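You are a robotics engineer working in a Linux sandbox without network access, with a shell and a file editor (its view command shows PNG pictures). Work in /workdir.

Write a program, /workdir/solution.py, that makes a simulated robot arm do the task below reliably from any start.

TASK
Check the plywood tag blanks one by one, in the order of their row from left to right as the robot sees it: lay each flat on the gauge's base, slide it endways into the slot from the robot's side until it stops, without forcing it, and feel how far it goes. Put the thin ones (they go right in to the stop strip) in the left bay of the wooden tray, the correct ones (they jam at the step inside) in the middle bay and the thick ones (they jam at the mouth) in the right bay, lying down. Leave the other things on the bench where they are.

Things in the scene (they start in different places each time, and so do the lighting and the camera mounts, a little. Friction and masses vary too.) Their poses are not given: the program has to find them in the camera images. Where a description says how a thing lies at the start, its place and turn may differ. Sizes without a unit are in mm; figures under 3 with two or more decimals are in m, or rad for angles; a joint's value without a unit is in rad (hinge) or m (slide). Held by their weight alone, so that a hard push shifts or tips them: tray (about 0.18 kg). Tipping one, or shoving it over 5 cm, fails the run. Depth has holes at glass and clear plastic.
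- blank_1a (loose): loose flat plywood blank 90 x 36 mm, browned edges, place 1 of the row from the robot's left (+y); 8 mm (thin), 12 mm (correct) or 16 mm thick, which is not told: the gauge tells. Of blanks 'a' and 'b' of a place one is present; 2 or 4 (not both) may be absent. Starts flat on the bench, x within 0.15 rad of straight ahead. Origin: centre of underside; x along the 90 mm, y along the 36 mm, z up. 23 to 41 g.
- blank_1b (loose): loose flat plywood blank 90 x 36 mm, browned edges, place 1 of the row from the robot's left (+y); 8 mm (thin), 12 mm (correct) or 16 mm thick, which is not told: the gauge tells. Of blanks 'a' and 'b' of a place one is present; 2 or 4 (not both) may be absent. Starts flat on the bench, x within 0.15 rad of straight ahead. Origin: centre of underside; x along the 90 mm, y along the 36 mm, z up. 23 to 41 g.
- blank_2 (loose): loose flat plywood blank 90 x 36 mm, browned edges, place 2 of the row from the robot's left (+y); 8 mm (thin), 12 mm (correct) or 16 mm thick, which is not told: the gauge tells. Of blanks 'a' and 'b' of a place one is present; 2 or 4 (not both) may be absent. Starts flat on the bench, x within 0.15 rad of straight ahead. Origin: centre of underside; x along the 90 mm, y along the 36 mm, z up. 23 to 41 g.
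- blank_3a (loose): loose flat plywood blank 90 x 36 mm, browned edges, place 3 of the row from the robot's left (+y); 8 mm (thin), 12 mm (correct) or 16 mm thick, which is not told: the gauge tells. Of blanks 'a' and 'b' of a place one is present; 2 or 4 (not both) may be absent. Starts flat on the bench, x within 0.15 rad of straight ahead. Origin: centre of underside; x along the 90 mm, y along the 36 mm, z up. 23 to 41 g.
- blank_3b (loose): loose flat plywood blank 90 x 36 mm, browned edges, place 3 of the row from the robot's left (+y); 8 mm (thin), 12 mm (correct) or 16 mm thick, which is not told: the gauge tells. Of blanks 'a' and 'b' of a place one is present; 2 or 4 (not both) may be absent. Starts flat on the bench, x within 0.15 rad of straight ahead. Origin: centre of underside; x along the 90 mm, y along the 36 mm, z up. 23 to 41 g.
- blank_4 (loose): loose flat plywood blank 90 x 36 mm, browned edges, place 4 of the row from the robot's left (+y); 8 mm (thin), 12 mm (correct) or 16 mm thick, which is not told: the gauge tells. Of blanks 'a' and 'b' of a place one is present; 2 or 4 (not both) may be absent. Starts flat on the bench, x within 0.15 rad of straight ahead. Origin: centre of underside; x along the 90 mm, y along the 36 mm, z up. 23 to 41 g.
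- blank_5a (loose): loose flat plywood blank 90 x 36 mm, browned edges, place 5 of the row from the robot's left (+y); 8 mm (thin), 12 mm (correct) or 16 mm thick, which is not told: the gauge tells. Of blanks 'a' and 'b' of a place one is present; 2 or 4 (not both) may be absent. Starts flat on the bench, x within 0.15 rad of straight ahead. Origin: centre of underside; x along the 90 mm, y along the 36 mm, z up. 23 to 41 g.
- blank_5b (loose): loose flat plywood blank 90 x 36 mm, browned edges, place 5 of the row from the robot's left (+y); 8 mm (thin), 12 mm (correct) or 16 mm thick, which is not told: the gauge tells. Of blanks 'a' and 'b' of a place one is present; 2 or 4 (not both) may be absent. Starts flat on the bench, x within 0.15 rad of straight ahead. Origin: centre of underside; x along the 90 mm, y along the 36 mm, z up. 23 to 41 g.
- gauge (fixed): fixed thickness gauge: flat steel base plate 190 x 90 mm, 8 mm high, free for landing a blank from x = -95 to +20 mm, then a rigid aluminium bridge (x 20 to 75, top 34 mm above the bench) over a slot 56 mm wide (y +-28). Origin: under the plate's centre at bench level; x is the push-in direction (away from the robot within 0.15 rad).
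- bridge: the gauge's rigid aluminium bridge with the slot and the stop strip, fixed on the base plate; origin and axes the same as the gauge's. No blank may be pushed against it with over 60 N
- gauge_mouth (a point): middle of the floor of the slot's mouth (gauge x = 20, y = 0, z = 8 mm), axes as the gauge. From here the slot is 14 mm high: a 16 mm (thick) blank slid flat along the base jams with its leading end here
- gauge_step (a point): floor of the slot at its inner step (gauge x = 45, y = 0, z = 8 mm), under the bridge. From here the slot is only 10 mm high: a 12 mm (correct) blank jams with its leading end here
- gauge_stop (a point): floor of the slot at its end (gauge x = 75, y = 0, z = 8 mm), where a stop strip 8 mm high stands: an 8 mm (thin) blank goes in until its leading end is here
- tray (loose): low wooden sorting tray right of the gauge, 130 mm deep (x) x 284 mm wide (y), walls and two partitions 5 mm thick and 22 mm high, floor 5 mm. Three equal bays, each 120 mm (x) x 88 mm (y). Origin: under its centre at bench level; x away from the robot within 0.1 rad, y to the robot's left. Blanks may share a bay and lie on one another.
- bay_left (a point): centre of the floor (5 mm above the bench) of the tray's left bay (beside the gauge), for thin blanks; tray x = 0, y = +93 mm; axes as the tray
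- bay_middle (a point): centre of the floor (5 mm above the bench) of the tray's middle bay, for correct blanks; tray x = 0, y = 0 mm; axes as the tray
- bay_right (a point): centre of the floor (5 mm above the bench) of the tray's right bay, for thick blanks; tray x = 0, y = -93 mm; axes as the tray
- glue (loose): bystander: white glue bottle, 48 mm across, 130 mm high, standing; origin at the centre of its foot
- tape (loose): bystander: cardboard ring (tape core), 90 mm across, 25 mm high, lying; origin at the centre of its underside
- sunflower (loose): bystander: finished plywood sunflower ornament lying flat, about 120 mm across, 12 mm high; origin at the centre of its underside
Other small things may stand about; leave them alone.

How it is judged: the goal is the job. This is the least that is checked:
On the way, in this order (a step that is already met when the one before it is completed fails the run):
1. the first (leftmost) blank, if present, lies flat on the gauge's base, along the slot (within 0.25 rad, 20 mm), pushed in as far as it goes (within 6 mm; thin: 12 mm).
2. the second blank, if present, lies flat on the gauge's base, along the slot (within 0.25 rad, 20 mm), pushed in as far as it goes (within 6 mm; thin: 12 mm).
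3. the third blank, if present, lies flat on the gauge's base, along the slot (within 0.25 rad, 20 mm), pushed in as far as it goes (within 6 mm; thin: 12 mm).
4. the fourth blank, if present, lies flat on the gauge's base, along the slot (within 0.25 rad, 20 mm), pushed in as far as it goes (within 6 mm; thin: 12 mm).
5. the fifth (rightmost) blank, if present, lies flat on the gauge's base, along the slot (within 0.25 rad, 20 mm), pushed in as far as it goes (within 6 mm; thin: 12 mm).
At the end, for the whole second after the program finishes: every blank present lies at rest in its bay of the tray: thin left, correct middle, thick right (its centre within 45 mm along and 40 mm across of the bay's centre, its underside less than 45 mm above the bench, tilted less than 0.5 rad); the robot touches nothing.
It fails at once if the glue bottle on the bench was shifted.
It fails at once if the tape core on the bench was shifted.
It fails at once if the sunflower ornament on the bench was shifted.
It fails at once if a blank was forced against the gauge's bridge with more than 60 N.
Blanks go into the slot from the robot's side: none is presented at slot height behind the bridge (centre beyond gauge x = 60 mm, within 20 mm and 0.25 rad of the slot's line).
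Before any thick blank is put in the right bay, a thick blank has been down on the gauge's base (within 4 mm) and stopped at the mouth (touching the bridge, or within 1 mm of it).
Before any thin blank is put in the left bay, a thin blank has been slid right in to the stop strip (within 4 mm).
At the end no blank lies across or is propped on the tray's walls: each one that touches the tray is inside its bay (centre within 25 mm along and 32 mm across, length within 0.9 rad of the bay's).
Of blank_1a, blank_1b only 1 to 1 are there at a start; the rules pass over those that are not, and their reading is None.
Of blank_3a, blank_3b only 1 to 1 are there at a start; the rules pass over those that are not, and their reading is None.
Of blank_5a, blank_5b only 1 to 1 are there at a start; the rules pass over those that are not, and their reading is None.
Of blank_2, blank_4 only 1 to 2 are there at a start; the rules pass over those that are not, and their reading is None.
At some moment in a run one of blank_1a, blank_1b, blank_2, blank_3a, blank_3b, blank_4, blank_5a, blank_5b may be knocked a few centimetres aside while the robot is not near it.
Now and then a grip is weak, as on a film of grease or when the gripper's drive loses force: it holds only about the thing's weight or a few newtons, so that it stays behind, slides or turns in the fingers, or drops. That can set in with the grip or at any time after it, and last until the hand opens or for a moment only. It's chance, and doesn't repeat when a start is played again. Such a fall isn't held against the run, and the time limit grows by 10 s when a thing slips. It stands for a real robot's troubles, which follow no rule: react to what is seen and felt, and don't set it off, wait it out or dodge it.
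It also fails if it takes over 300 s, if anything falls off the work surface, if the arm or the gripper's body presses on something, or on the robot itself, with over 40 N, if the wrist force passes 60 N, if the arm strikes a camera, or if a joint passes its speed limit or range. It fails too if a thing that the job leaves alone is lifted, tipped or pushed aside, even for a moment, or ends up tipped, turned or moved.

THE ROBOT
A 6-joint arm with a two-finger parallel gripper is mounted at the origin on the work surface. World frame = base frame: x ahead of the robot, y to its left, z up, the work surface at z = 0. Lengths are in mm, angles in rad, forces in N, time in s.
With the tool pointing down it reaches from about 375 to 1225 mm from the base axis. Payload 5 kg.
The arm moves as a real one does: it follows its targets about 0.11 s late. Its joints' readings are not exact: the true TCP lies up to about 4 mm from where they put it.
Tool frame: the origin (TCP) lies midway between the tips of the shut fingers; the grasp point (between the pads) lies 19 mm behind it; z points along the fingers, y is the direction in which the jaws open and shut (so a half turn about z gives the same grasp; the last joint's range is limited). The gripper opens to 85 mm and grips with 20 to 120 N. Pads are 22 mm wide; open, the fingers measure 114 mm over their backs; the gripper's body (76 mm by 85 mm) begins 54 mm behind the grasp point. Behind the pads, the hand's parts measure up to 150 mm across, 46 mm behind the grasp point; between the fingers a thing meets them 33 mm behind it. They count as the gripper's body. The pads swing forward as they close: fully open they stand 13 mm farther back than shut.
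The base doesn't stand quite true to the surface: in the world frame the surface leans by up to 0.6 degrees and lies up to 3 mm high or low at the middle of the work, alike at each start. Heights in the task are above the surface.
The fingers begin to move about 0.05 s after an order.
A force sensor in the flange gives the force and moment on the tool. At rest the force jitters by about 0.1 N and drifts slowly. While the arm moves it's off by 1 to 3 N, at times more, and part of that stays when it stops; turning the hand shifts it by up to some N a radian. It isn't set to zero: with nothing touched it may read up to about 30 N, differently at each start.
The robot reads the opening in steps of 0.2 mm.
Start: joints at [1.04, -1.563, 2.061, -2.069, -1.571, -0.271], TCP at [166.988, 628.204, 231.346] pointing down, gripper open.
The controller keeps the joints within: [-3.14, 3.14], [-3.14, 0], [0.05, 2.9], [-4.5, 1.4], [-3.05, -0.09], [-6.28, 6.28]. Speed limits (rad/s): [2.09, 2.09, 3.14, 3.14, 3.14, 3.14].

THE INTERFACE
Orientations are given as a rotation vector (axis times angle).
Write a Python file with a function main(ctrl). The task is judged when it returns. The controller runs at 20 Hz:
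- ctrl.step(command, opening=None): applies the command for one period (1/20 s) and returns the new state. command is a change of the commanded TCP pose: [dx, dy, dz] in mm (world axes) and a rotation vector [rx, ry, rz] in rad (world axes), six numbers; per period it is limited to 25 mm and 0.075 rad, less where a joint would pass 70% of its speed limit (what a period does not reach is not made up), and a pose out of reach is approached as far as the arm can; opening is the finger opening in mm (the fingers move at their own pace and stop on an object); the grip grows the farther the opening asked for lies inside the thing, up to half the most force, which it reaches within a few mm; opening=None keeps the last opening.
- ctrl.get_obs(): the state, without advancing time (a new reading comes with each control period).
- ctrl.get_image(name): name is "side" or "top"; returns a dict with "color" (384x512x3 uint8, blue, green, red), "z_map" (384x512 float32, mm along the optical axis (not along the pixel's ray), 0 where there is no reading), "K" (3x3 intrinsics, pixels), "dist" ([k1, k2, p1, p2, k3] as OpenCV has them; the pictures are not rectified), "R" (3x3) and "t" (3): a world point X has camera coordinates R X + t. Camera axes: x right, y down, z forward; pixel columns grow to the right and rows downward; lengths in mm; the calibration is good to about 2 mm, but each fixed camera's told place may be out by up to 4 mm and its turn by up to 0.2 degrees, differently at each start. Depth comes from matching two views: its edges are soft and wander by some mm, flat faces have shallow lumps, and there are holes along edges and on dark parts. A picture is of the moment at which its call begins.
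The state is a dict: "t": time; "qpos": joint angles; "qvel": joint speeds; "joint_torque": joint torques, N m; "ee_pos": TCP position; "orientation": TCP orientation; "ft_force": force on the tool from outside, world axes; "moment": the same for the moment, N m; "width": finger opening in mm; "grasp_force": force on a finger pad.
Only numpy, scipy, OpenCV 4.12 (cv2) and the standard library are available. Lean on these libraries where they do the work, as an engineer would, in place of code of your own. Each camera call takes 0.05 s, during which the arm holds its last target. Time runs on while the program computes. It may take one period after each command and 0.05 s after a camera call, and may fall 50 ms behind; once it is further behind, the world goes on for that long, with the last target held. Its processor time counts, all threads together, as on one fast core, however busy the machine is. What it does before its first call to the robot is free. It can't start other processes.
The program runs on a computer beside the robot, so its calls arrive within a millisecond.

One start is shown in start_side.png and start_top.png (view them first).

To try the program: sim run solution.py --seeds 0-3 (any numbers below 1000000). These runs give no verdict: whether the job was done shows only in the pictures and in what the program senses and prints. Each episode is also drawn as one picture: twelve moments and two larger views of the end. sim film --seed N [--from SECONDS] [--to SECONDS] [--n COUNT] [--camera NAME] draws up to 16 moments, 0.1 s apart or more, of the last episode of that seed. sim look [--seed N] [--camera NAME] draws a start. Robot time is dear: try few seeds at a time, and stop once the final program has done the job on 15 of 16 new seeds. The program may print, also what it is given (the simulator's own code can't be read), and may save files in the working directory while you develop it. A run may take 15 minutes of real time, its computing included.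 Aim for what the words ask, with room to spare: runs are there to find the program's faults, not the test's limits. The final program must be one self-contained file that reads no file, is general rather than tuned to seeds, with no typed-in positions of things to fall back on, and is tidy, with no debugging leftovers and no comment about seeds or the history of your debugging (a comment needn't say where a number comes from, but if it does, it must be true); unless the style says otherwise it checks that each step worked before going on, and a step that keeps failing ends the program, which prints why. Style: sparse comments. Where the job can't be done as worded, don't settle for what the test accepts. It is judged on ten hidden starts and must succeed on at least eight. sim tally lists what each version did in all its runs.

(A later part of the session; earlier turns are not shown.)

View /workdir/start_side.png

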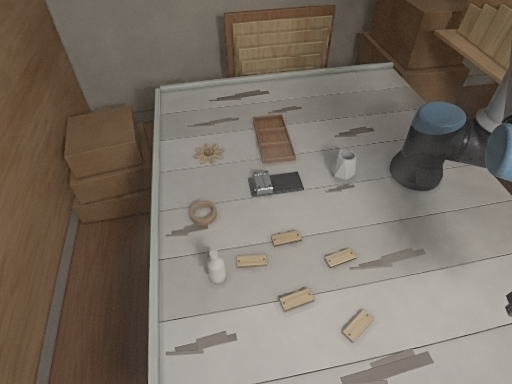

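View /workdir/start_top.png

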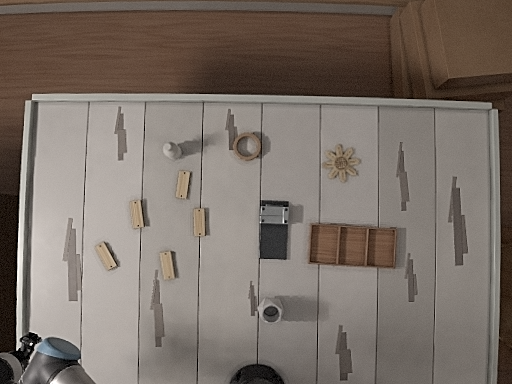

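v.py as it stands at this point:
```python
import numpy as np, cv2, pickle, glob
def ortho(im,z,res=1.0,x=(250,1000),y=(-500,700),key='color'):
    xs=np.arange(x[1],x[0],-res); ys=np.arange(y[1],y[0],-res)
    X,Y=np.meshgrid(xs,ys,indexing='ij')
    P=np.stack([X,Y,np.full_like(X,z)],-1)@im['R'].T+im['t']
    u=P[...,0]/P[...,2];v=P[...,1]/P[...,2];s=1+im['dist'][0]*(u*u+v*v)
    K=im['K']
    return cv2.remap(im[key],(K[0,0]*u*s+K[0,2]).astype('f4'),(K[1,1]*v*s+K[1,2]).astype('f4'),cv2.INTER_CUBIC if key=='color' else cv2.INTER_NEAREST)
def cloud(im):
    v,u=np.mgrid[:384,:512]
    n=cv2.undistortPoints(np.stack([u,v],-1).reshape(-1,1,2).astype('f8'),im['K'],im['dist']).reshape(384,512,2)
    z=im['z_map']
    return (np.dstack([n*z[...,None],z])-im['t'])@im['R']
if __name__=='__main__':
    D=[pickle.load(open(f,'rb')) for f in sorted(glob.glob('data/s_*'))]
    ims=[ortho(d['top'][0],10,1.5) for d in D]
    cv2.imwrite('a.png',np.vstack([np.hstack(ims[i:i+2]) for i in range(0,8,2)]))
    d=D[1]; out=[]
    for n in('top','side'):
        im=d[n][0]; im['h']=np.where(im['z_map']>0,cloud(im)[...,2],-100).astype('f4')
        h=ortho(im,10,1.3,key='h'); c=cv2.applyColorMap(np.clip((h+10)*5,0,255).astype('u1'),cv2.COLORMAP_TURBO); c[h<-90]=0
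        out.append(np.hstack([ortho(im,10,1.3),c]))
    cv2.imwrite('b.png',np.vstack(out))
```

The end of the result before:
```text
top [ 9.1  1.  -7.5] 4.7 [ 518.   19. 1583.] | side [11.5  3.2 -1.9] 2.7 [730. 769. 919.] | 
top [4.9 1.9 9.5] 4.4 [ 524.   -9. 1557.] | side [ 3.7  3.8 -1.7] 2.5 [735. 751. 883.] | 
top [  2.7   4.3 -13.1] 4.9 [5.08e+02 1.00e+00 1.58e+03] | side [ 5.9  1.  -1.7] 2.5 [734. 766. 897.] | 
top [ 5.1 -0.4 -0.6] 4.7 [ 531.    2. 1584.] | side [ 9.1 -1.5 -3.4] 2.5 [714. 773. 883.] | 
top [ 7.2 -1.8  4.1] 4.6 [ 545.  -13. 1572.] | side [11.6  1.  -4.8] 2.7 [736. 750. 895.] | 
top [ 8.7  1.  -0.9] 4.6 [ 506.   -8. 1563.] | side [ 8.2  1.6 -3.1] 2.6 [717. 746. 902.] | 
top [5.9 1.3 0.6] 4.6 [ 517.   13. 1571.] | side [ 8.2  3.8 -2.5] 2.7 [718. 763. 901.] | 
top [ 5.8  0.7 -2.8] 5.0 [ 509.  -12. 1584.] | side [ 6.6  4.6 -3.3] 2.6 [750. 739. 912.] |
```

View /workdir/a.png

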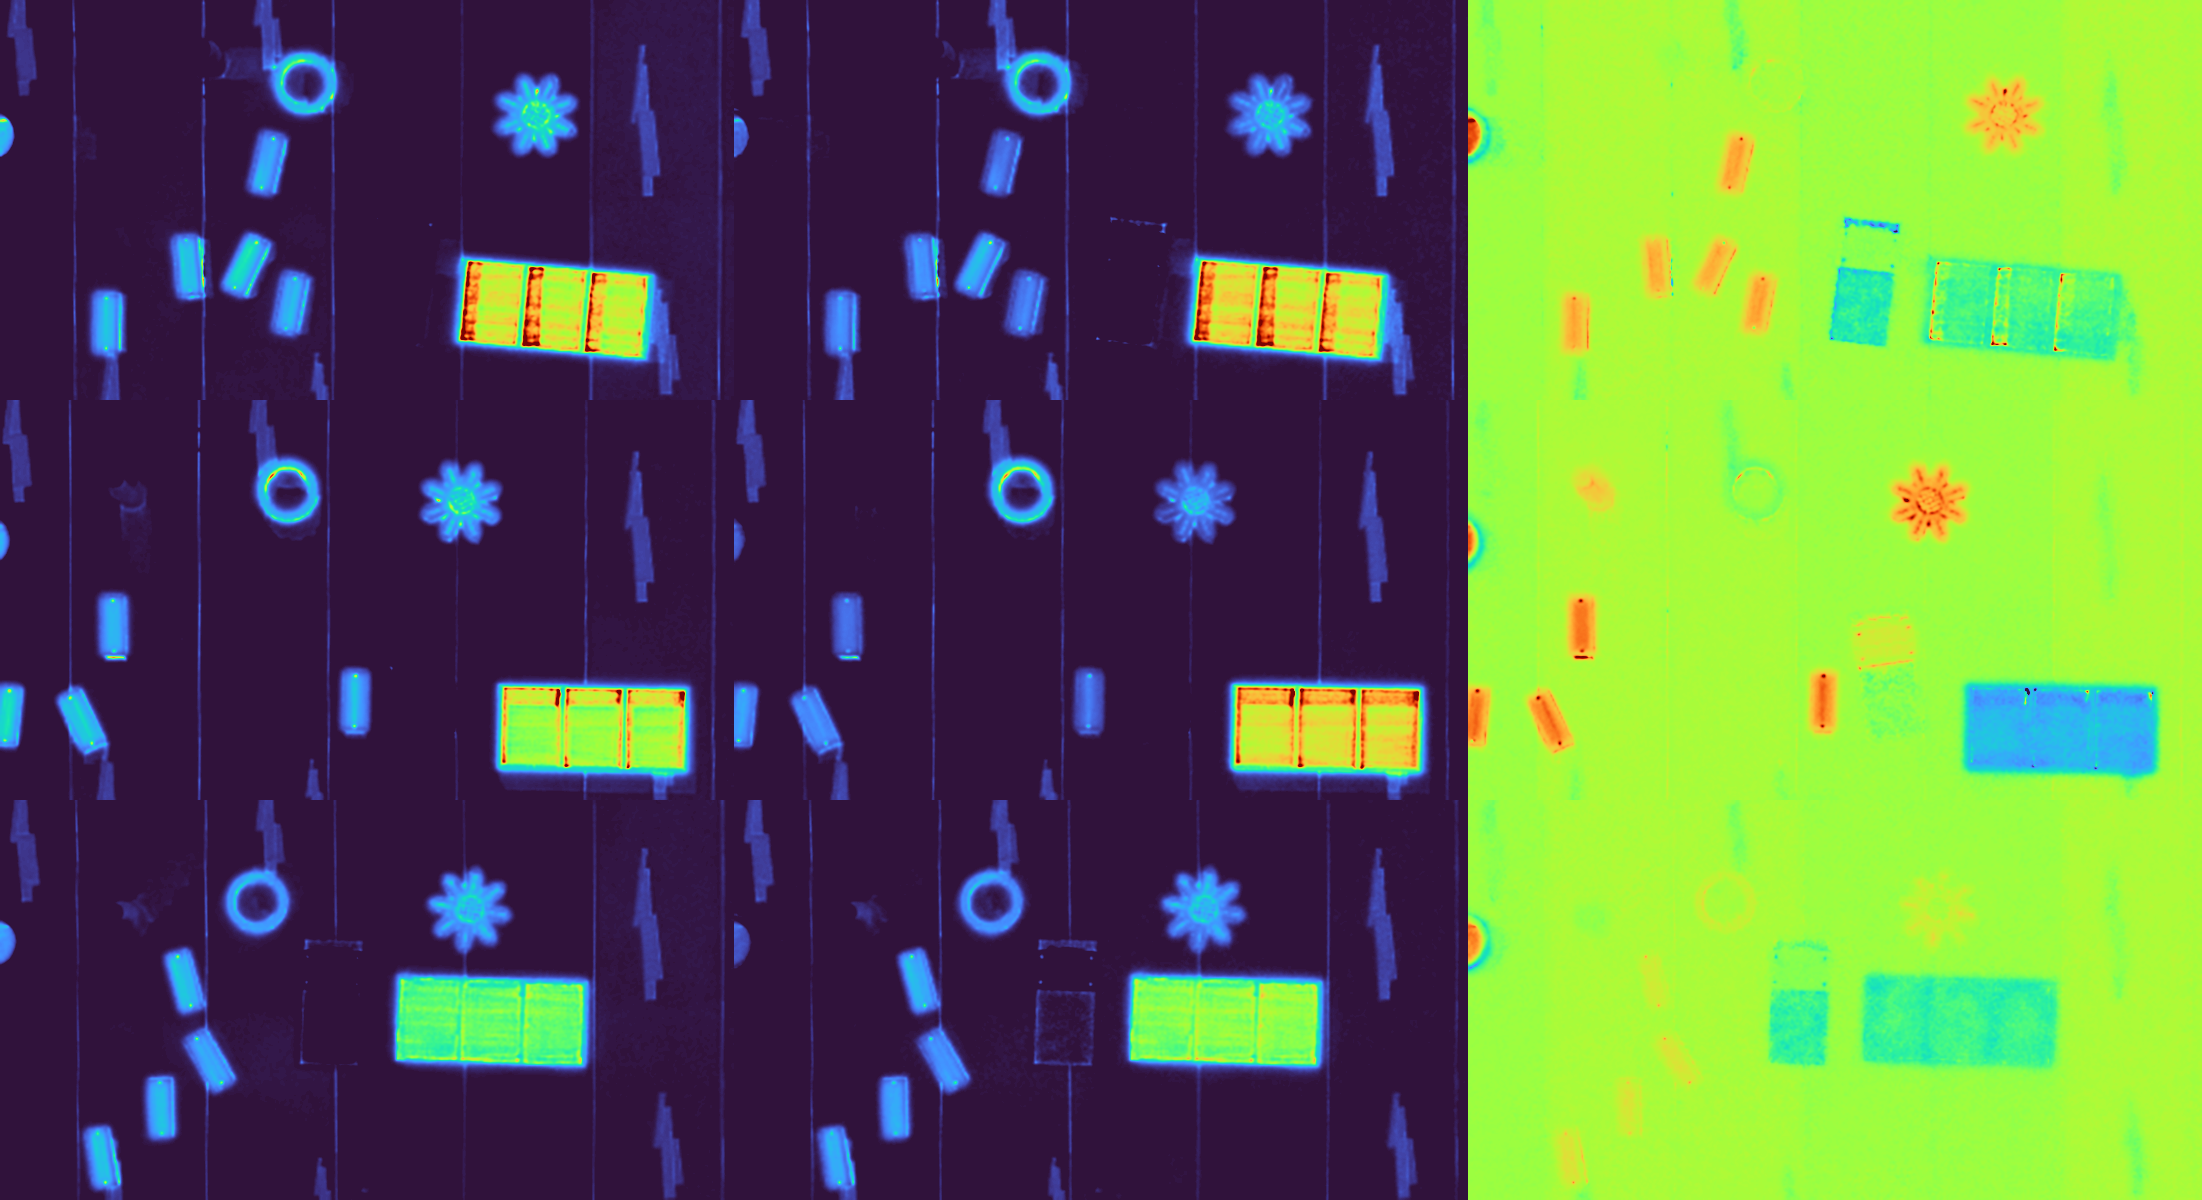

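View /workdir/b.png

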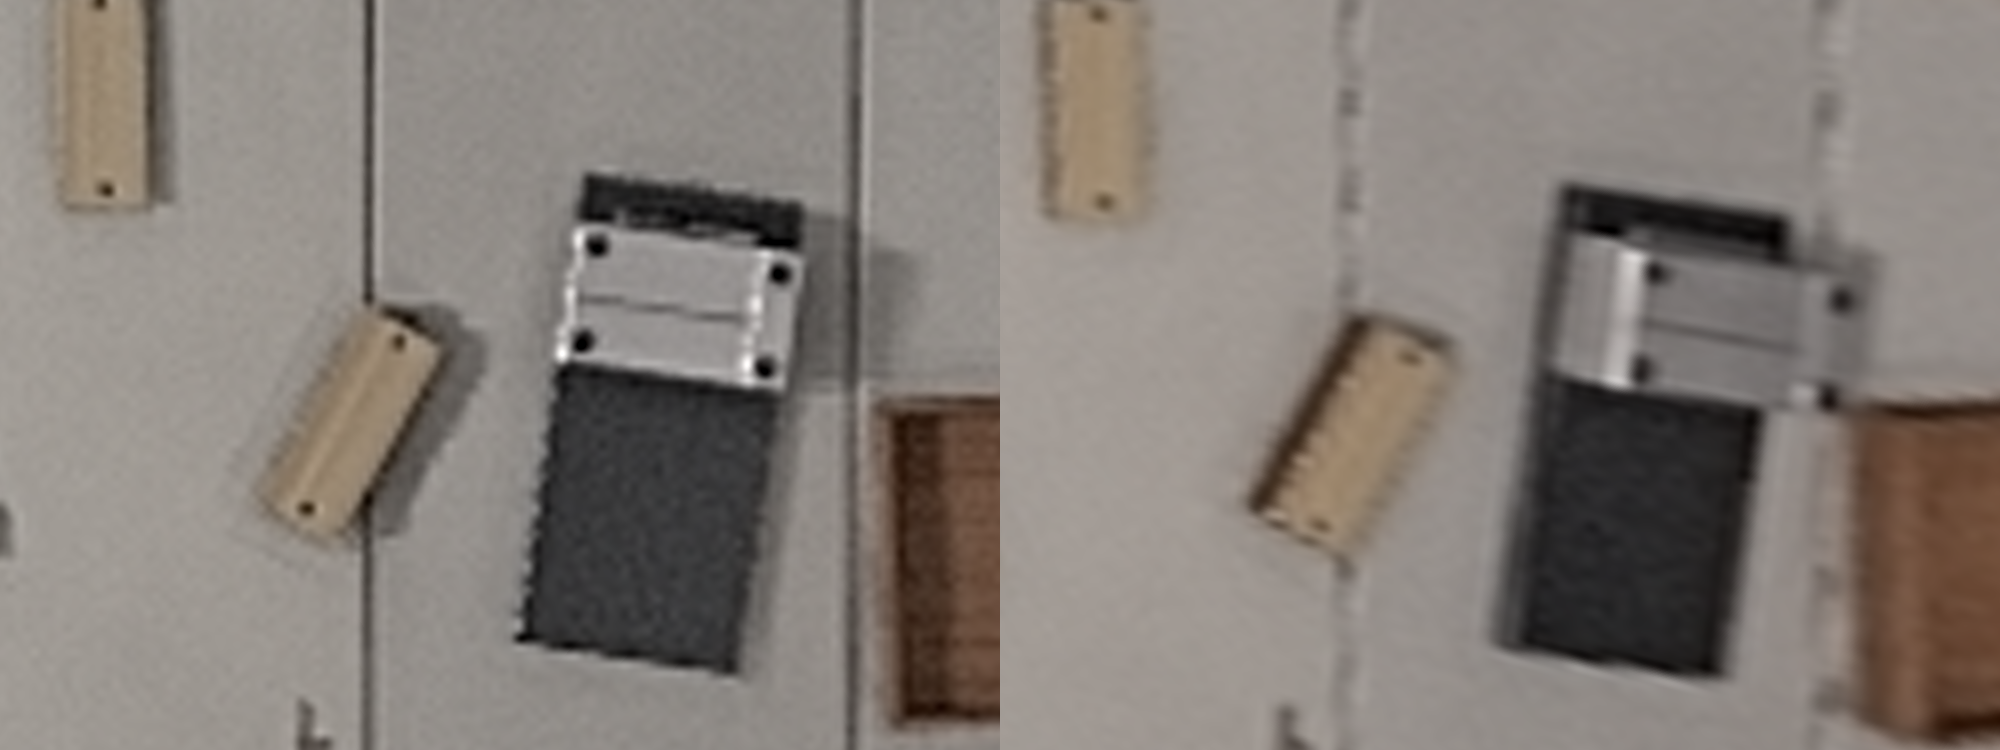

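```bash
cd /workdir; cat > head.py <<'E'
"""Gauge plywood blanks by feel and sort them into the tray.

The top camera gives places and headings; heights, the camera's offset from the
arm and each blank's thickness class come from touch. Units: mm, rad, N, s.
"""
from dataclasses import dataclass

import cv2
import numpy as np
from scipy import ndimage, optimize
from scipy.spatial.transform import Rotation

DT = 0.05
UP = np.array([0.0, 0.0, 1.0])

BLANK = (90.0, 36.0)
PLATE = (190.0, 90.0)
TRAY = (130.0, 284.0)
PLATE_TOP, BRIDGE_TOP, TRAY_FLOOR = 8.0, 34.0, 5.0
MOUTH = 20.0
HALF_PAD = 11.0

# Bird's-eye grid over the work area: rows run along x, columns along y.
CELL = 2.0
GRID_ORIGIN = np.array([250.0, -720.0])
GRID_SHAPE = (350, 740)


class Failure(Exception):
    """The job cannot go on."""


class Setback(Exception):
    """A step went wrong; look again and retry."""


@dataclass
class Pose:
    xy: np.ndarray
    yaw: float

    def axes(self):
        c, s = np.cos(self.yaw), np.sin(self.yaw)
        return np.array([[c, s], [-s, c]])

    def world(self, local):
        return self.xy + np.asarray(local, float) @ self.axes()

    def local(self, xy):
        return (xy - self.xy) @ self.axes().T


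def half_turn(angle):
    return (angle + np.pi / 2) % np.pi - np.pi / 2


def ramp(value, zero, one):
    return np.clip((value - zero) / (one - zero), 0, 1).astype(np.float32)


# ---------------------------------------------------------------- vision

def grid_points():
    return GRID_ORIGIN + CELL * np.moveaxis(np.indices(GRID_SHAPE), 0, -1)


def sample(layer, xy):
    return ndimage.map_coordinates(layer, ((xy - GRID_ORIGIN) / CELL).T, order=1)


def point_cloud(image):
    depth = cv2.medianBlur(image["z_map"], 3)
    v, u = np.nonzero(depth[::2, ::2])
    pixels = 2.0 * np.c_[u, v]
    rays = cv2.undistortPoints(pixels[:, None], image["K"], image["dist"])[:, 0]
    camera = np.c_[rays, np.ones(len(rays))] * depth[2 * v, 2 * u, None]
    points = (camera - image["t"]) @ image["R"]
    cell = (points[:, :2] - GRID_ORIGIN) / CELL
    return points[np.all((cell > 0) & (cell < GRID_SHAPE), axis=1)]


def fit_bench(points):
    """Coefficients of z = a x + b y + c."""
    points = points[np.abs(points[:, 2]) < 35]
    for _ in range(4):
        terms = np.c_[points[:, :2], np.ones(len(points))]
        plane = np.linalg.lstsq(terms, points[:, 2], rcond=None)[0]
        residual = points[:, 2] - terms @ plane
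        points = points[np.abs(residual) < 2.2 * residual.std()]
    return plane


class View:
    """A picture resampled on a plane, as colour evidence for each kind of thing."""

    def __init__(self, image, plane, height):
        xy = grid_points()
        world = np.dstack([xy, xy @ plane[:2] + plane[2] + height])
        camera = world @ image["R"].T + image["t"]
        ray = camera[..., :2] / camera[..., 2:]
        r2 = (ray ** 2).sum(-1, keepdims=True)
        k1, k2, _, _, k3 = image["dist"]
        ray *= 1 + r2 * (k1 + r2 * (k2 + r2 * k3))
        pixels = (ray * np.diag(image["K"])[:2] + image["K"][:2, 2]).astype(np.float32)
        colour = cv2.remap(image["color"].astype(np.float32), pixels, None, cv2.INTER_LINEAR,
                           borderMode=cv2.BORDER_REPLICATE)
        colour /= np.median(colour[::4, ::4], axis=(0, 1))
        blue, green, red = cv2.split(colour + 0.02)
        warmth = np.log(red / blue)
        # Brightness relative to the bench nearby, as the light falls unevenly.
        coarse = ndimage.percentile_filter(green[::10, ::10], 70, size=17)
        light = green / cv2.resize(coarse, green.shape[::-1])
        self.plywood = ramp(warmth, 0.08, 0.2) * ramp(warmth, 0.6, 0.45) * ramp(light, 0.5, 0.72)
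        self.tray = ramp(warmth, 0.15, 0.45) * ramp(light, 0.95, 0.75)
        self.steel = ramp(light, 0.62, 0.4) * ramp(warmth, 0.35, 0.2)


def outline(size, margin):
    """Points along a rectangle grown by margin, corners left out."""
    a, b = np.array(size) / 2
    along, across = (np.linspace(4 - h, h - 4, int(h / 1.5)) for h in (a, b))
    return np.vstack([np.c_[along, np.full_like(along, s * (b + margin))] for s in (-1, 1)]
                     + [np.c_[np.full_like(across, s * (a + margin)), across] for s in (-1, 1)])


def refine_rectangle(layer, size, pose):
    inner = np.vstack([outline(size, -m) for m in (1, 3, 5)])
    outer = np.vstack([outline(size, m) for m in (1, 3, 5)])
    arm = max(size) / 2

    def cost(p):
        trial = Pose(p[:2], p[2] / arm)
        return sample(layer, trial.world(outer)).mean() - sample(layer, trial.world(inner)).mean()

    start = np.r_[pose.xy, pose.yaw * arm]
    best = optimize.minimize(cost, start, method="Nelder-Mead", options={
        "initial_simplex": start + np.vstack([np.zeros(3), 3 * np.eye(3)]), "xatol": 0.1, "fatol": 1e-3}).x
    return Pose(best[:2], half_turn(best[2] / arm))


def find_rectangles(layer, size, yaws, least, count):
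    """Up to count separate rectangles whose inside beats their surround by least."""
    coarse = cv2.resize(layer, None, fx=0.5, fy=0.5, interpolation=cv2.INTER_AREA)
    step, half = 2 * CELL, np.array(size) / 2
    reach = int((np.hypot(*half) + 12) / step)
    offsets = step * np.moveaxis(np.mgrid[-reach:reach + 1, -reach:reach + 1], 0, -1)
    scores = []
    for yaw in yaws:
        distance = (np.abs(Pose(np.zeros(2), yaw).local(offsets)) - half).max(-1)
        inside = ramp(distance, step / 2, -step / 2)
        surround = ramp(distance, 12, 8) - inside
        scores.append(cv2.filter2D(coarse, -1, inside / inside.sum() - surround / surround.sum()))
    score, turn = np.max(scores, axis=0), np.argmax(scores, axis=0)
    centres = grid_points()[::2, ::2] + CELL / 2
    found = []
    while len(found) < count and score.max() > least:
        peak = np.unravel_index(score.argmax(), score.shape)
        pose = Pose(centres[peak], yaws[turn[peak]])
        score[np.all(np.abs(pose.local(centres)) < half + 12, axis=-1)] = 0
        found.append(refine_rectangle(layer, size, pose))
    return found


def find_one(layer, size, name):
    found = find_rectangles(layer, size, np.arange(-0.6, 0.61, 0.05), 0.35, 1)
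    if not found:
        raise Failure(f"cannot see the {name}")
    return found[0]


def find_blanks(view):
    return find_rectangles(view.plywood, BLANK, np.arange(-15, 15) * np.pi / 30, 0.45, 12)
E
cat > t.py <<'E'
from head import *
import pickle,glob,time
from v import ortho
D=[pickle.load(open(f,'rb')) for f in sorted(glob.glob('data/s_*'))]
ims=[]
for d in D:
    t=time.time()
    im=d['top'][0]; pl=fit_bench(point_cloud(d['side'][0]))
    v=View(im,pl,12); g=find_one(View(im,pl,8).steel,PLATE,'g'); tr=find_one(v.tray,TRAY,'t'); bl=find_blanks(v)
    print(round(time.time()-t,2),len(bl),g,tr,[ (round(sample(v.plywood,b.world(outline(BLANK,-5))).mean(),2),round(sample(v.plywood,b.world(outline(BLANK,6))).mean(),2)) for b in bl].__repr__().replace('np.float32',''))
    o=ortho(im,10,1.3,(300,900),(-600,650))
    for p,s in [(g,PLATE),(tr,TRAY)]+[(b,BLANK) for b in bl]:
        c=p.world(np.array([[1,1],[1,-1],[-1,-1],[-1,1]])*np.array(s)/2)
        cv2.polylines(o,[np.int32(np.c_[650-c[:,1],900-c[:,0]]/1.3*16)],True,(0,255,0),1,cv2.LINE_AA,4)
    ims.append(o)
cv2.imwrite('a.png',np.vstack([np.hstack(ims[i:i+2]) for i in range(0,8,2)]))
E
python3 t.py
```

View /workdir/a.png

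```text
0.39 5 Pose(xy=array([477.88203587, -95.38391998]), yaw=np.float64(-0.11743458121297334)) Pose(xy=array([ 437.23291013, -333.94308561]), yaw=np.float64(-0.08937046092437195)) [((0.89), (0.01)), ((0.77), (0.01)), ((0.74), (0.0)), ((0.7), (0.01)), ((0.67), (0.0))]
0.34 5 Pose(xy=array([ 480.36873653, -114.86468032]), yaw=np.float64(-0.14242232503015728)) Pose(xy=array([ 430.74003281, -348.81215002]), yaw=np.float64(0.04210656542056146)) [((0.9), (0.0)), ((0.77), (0.01)), ((0.73), (0.0)), ((0.7), (0.0)), ((0.51), (0.0))]
0.32 4 Pose(xy=array([ 488.05945283, -129.78909163]), yaw=np.float64(0.13915656939465304)) Pose(xy=array([ 406.0050576 , -390.05386729]), yaw=np.float64(-0.020346747960194866)) [((0.89), (0.0)), ((0.92), (0.02)), ((0.74), (0.0)), ((0.65), (0.0))]
0.32 4 Pose(xy=array([528.00193954,   8.08951374]), yaw=np.float64(0.001159269410658137)) Pose(xy=array([ 458.73561609, -234.33591097]), yaw=np.float64(-0.06632269021079451)) [((0.77), (0.0)), ((0.76), (0.01)), ((0.73), (0.0)), ((0.68), (0.0))]
0.32 4 Pose(xy=array([596.8753123 ,   3.45649337]), yaw=np.float64(-0.03830553925618774)) Pose(xy=array([ 569.97753711, -236.47223629]), yaw=np.float64(-0.03152825044158791)) [((0.89), (0.0)), ((0.74), (0.01)), ((0.71), (0.01)), ((0.63), (0.0))]
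0.33 4 Pose(xy=array([618.67181567, -37.68118086]), yaw=np.float64(-0.07819019618350254)) Pose(xy=array([ 529.61911739, -288.28470661]), yaw=np.float64(0.0692095227314764)) [((0.89), (0.01)), ((0.82), (0.01)), ((0.74), (0.0)), ((0.77), (0.0))]
0.32 4 Pose(xy=array([531.35200564, -95.66959651]), yaw=np.float64(-0.06786325714772024)) Pose(xy=array([ 406.65880057, -356.0704814 ]), yaw=np.float64(-0.09681954839639273)) [((0.81), (0.0)), ((0.82), (0.01)), ((0.81), (0.0)), ((0.78), (0.0))]
0.33 5 Pose(xy=array([ 548.12918838, -180.0686435 ]), yaw=np.float64(-0.12534597324353025)) Pose(xy=array([ 459.27569434, -432.65216126]), yaw=np.float64(-0.07425623930504899)) [((0.87), (0.02)), ((0.79), (0.0)), ((0.78), (0.01)), ((0.61), (0.0)), ((0.6), (0.0))]
```

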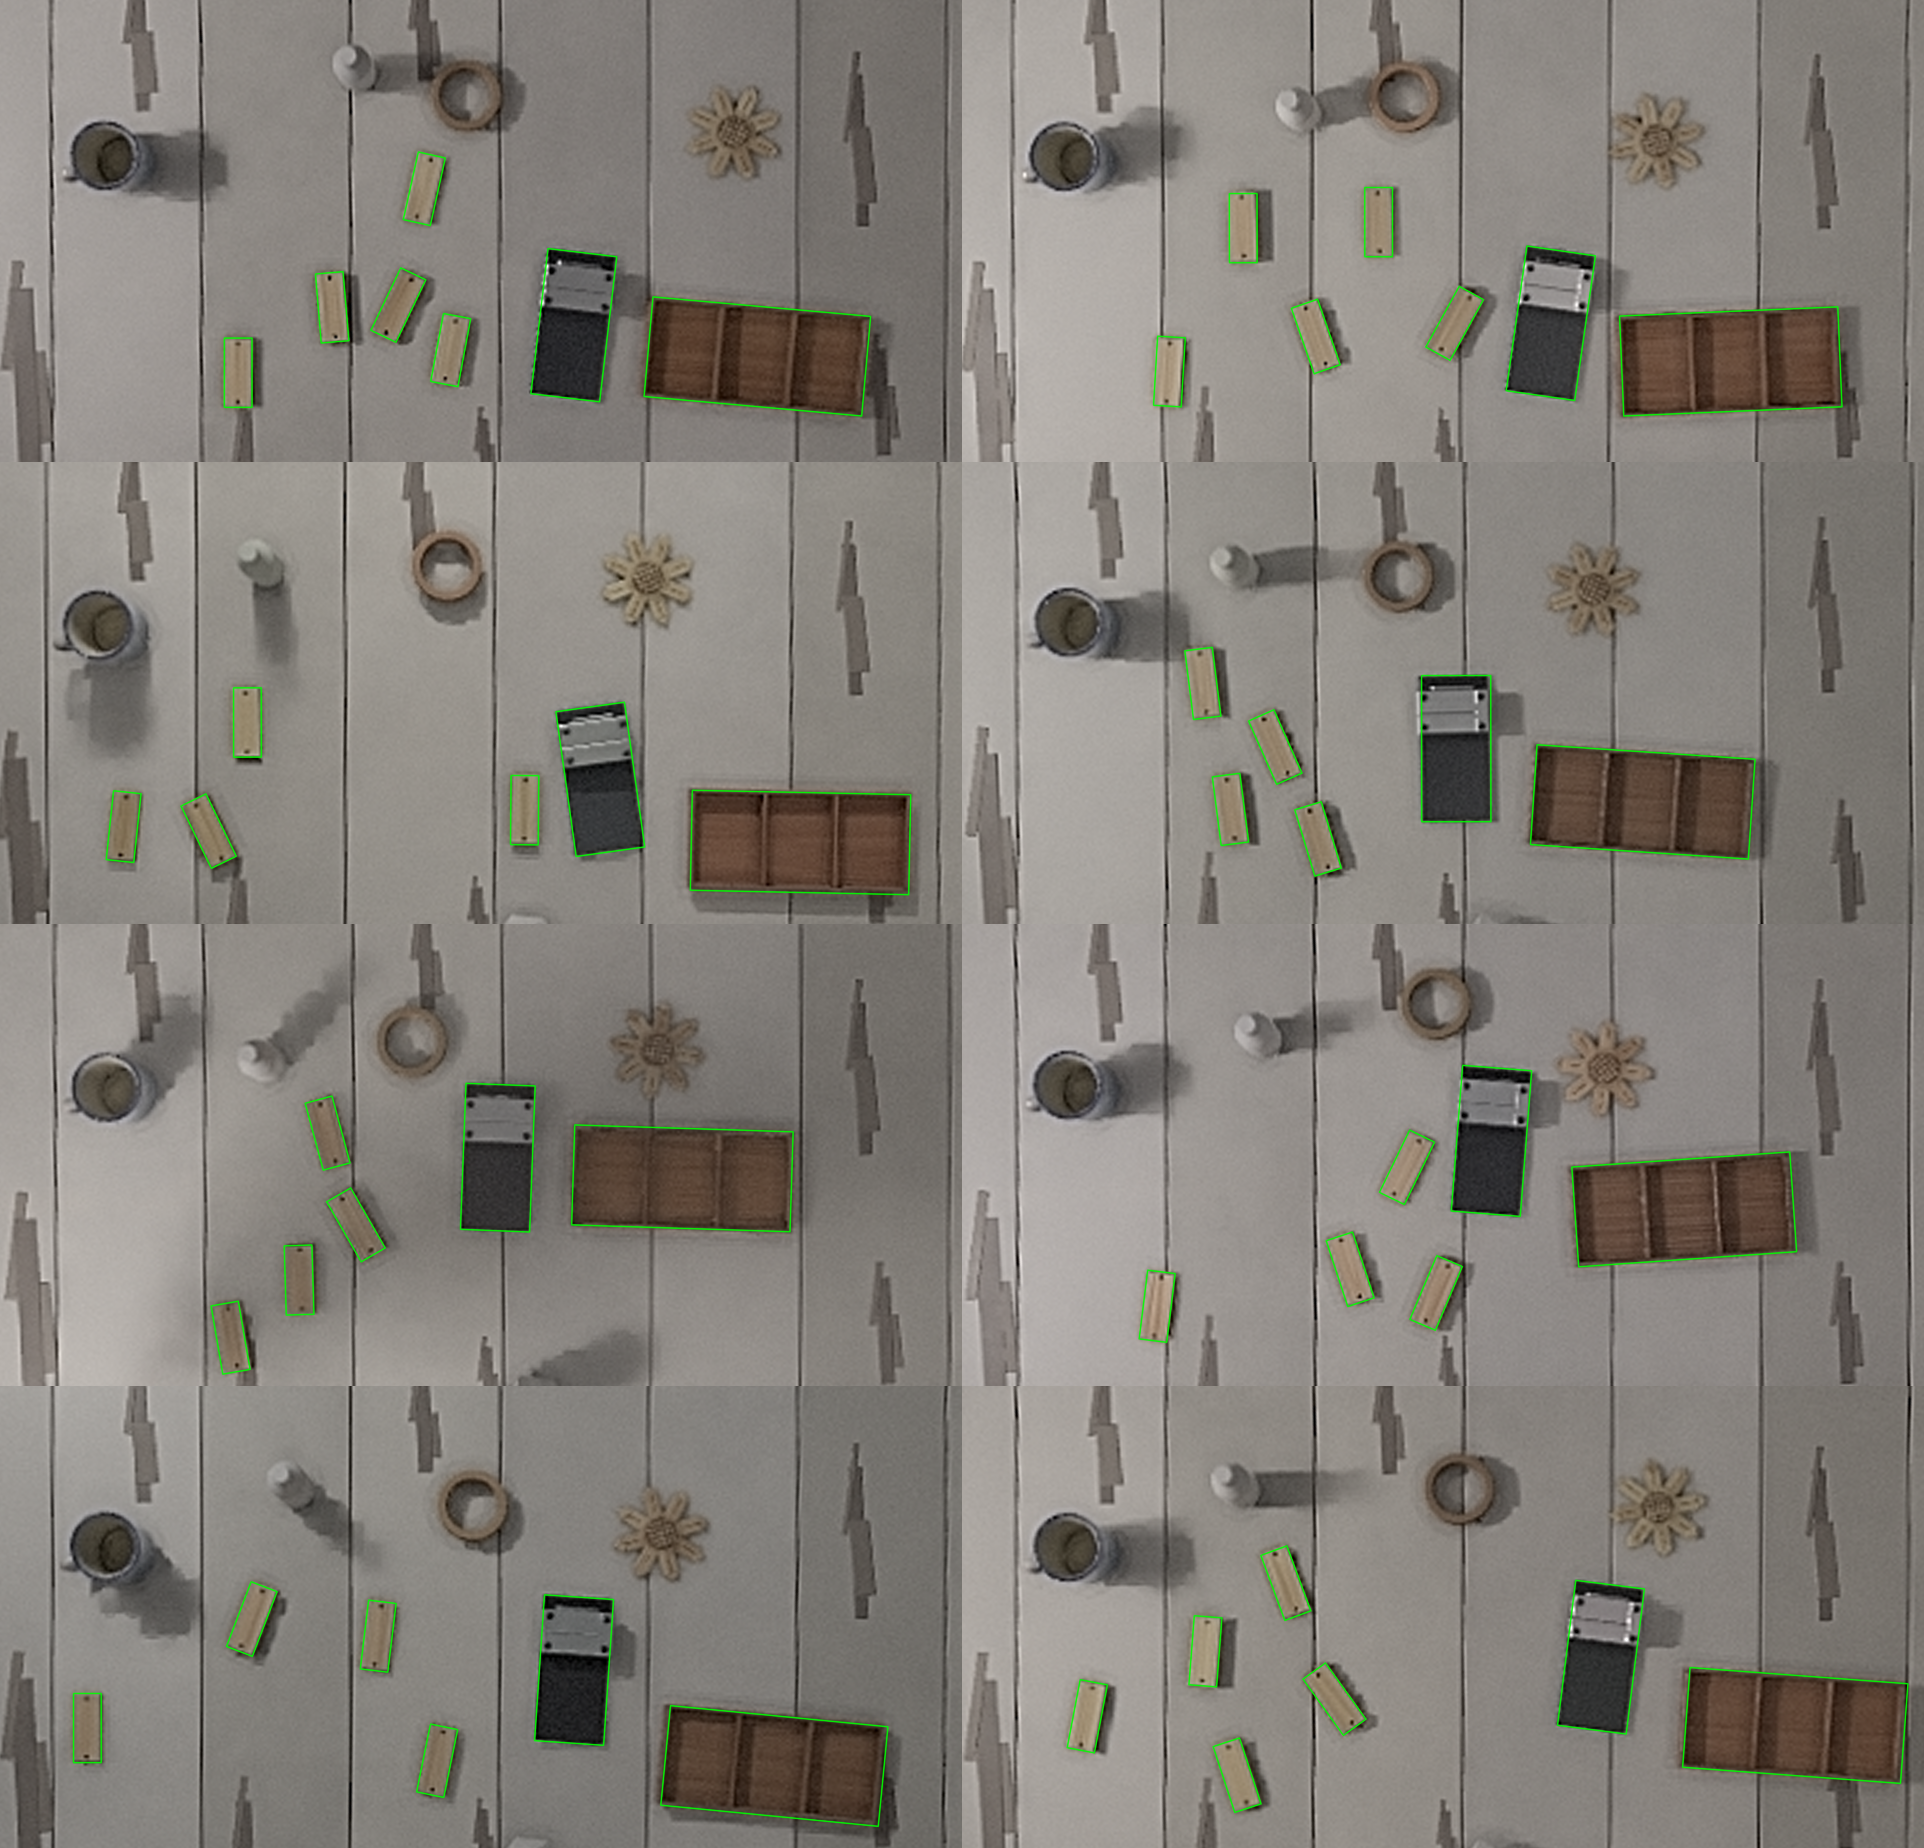

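```bash
cd /workdir; cat > arm.py <<'E'


# ---------------------------------------------------------------- arm

class Arm:
    """Guarded straight moves with the tool pointing down."""

    def __init__(self, ctrl):
        self.ctrl = ctrl
        self.state = ctrl.get_obs()
        self.target = self.position.copy()
        tool_x = Rotation.from_rotvec(self.state["orientation"]).apply([1, 0, 0])
        self.yaw = np.arctan2(tool_x[1], tool_x[0])
        self.holding = False

    @property
    def position(self):
        return self.state["ee_pos"]

    @property
    def force(self):
        return self.state["ft_force"]

    def step(self, shift=(0, 0, 0), turn=0.0, opening=None):
        self.state = self.ctrl.step([*shift, 0, 0, turn], opening)
        self.target = self.target + shift
        self.yaw += turn
        if self.holding and self.state["width"] < BLANK[1] - 4:
            self.holding = False
            raise Setback("the blank slipped out of the fingers")

    def wait(self, seconds):
        for _ in range(round(seconds / DT)):
            self.step()
E
cat head.py arm.py > exp.py; cat >> exp.py <<'E'
    def go(self,p,yaw=None,v=300):
        d=np.array(p)-self.target; dy=0 if yaw is None else yaw-self.yaw
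        n=int(max(np.linalg.norm(d)/v*1.57,abs(dy)/0.7,np.sqrt(np.linalg.norm(d)/250))/DT)+1
        for f in np.diff(.5-.5*np.cos(np.linspace(0,np.pi,n+1))): self.step(d*f,dy*f)
        for i in range(8):
            self.step()
            if i in (1,3,7): print('  err',i,np.round(self.position-self.target,2),np.round(self.force,1))
    def touch(self,d,v,L=40):
        d=np.array(d,float); f0=self.force.copy(); log=[]
        for i in range(int(L/v/DT)):
            self.step(d*v*DT); f=-(self.force-f0)@d; log.append((self.target@d,self.position@d,f))
            if f>5: break
        self.step(self.position-self.target); log.append((self.target@d,self.position@d,-(self.force-f0)@d))
        for i in range(5):
            self.step(); log.append((self.target@d,self.position@d,-(self.force-f0)@d))
        log=np.array(log); print('touch',d.round(2),v,'w',self.state['width'],'noise',np.abs(log[:-11,2]).max().round(2)); print(np.round(log[-10:].T,2))
        return self.position.copy()
def main(ctrl):
    np.set_printoptions(linewidth=200,suppress=True)
    a=Arm(ctrl); im=ctrl.get_image('top'); pl=fit_bench(point_cloud(ctrl.get_image('side')))
    g=find_one(View(im,pl,8).steel,PLATE,'g'); z=np.r_[g.xy,1]@pl; print(g,z)
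    P=lambda x,y,h: np.r_[g.world([x,y]),z+h]
    a.step(opening=0); a.go(P(-20,0,200),g.yaw); a.go(P(-20,0,22))
    for w,v in ((0,6),(16,10),(36,15),(48,10),(60,10)):
        a.step(opening=w); ws=[]
        for i in range(12): a.step(); ws.append(a.state['width'])
        print(ws)
        p=a.touch([0,0,-1],v); a.go(p+[0,0,8])
    a.go(P(-5,0,26)); a.step(opening=0); a.wait(1)
    ax=np.c_[g.axes(),[0,0]]
    p=a.touch(ax[0],10); print(g.local(p[:2])); a.go(P(-5,0,26))
    for s in (1,-1):
        a.go(P(-5,s*70,28)); a.go(P(40,s*70,28)); p=a.touch(-s*ax[1],10); print(g.local(p[:2])); a.go(P(40,s*70,28)); a.go(P(-5,s*70,28))
    import pickle
    out=[]
    for p in ([450,-450,150],[300,-450,150],[200,-500,150]):
        a.go(a.target*[1,1,0]+[0,0,150]); a.go(p); out.append(ctrl.get_image('top')['color'])
    cv2.imwrite('b.png',np.hstack(out))
E
sim run exp.py --seeds 0
```

View /workdir/b.png

```text
seed 0: stopped at 13.88 s: the force at the wrist passed 60 N (13.88 s, 0.15 s of it while the program computed)
  peaks (forces smoothed over 0.04 s; joint_speed as a share of its limit): {'wrist_N': 68.5, 'joint_speed': 0.39}
  printed:
    Pose(xy=array([ 480.39790461, -114.8884495 ]), yaw=np.float64(-0.14271833237193854)) -2.733733010710627
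      err 1 [-0.1   0.25  0.02] [ 10.9   6.9 -20.7]
      err 3 [-0.01  0.03 -0.  ] [ 10.4   7.  -20.7]
      err 7 [-0. -0.  0.] [ 10.6   7.  -20.8]
      err 1 [-0.28  0.15  1.01] [ 11.5   6.3 -21.1]
      err 3 [-0.13  0.08  0.04] [ 10.8   6.7 -20.6]
      err 7 [-0.01  0.01 -0.01] [ 10.9   6.9 -20.7]
    [0.0, 0.0, 0.0, 0.0, 0.0, 0.0, 0.0, 0.0, 0.0, 0.0, 0.0, 0.0]
    touch [ 0.  0. -1.] 6 w 0.0 noise 0.84
    [[-6.97 -6.67 -6.37 -6.07 -6.77 -6.77 -6.77 -6.77 -6.77 -6.77]
     [-7.59 -7.29 -6.99 -6.77 -6.7  -6.8  -6.86 -6.88 -6.88 -6.87]
     [ 0.22  0.39  0.02 26.98 44.68 25.99 13.52 11.04 10.83 10.96]]
      err 1 [ 0.09 -0.05 -0.76] [ 11.    6.  -20.8]
      err 3 [ 0.07 -0.03 -0.06] [ 11.    6.2 -21.2]
      err 7 [0.   0.   0.01] [ 11.1   5.9 -20.9]
    [5.994, 13.32, 15.984000000000002, 15.984000000000002, 15.984000000000002, 15.984000000000002, 15.984000000000002, 15.984000000000002, 15.984000000000002, 15.984000000000002, 15.984000000000002, 15.984000000000002]
    touch [ 0.  0. -1.] 10 w 15.984000000000002 noise 0.53
    [[-7.37 -6.87 -6.37 -5.87 -6.98 -6.98 -6.98 -6.98 -6.98 -6.98]
     [-8.41 -7.91 -7.41 -6.98 -6.84 -6.98 -7.08 -7.1  -7.1  -7.1 ]
     [ 0.1  -0.34 -0.53 32.6  66.41 37.65 16.55 12.85 12.63 12.83]]
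      err 1 [ 0.09 -0.05 -0.76] [ 11.6   6.4 -20.8]
      err 3 [ 0.07 -0.04 -0.05] [ 10.9   6.9 -21.2]
      err 7 [ 0. -0.  0.] [ 10.6   6.8 -21.1]
    [21.978, 29.304, 35.52, 35.964000000000006, 35.964000000000006, 35.964000000000006, 35.964000000000006, 35.964000000000006, 35.964000000000006, 35.964000000000006, 35.964000000000006, 35.964000000000006]
seed 0 drawn, picture: /workdir/pics/film_9_0.png
1 run
```

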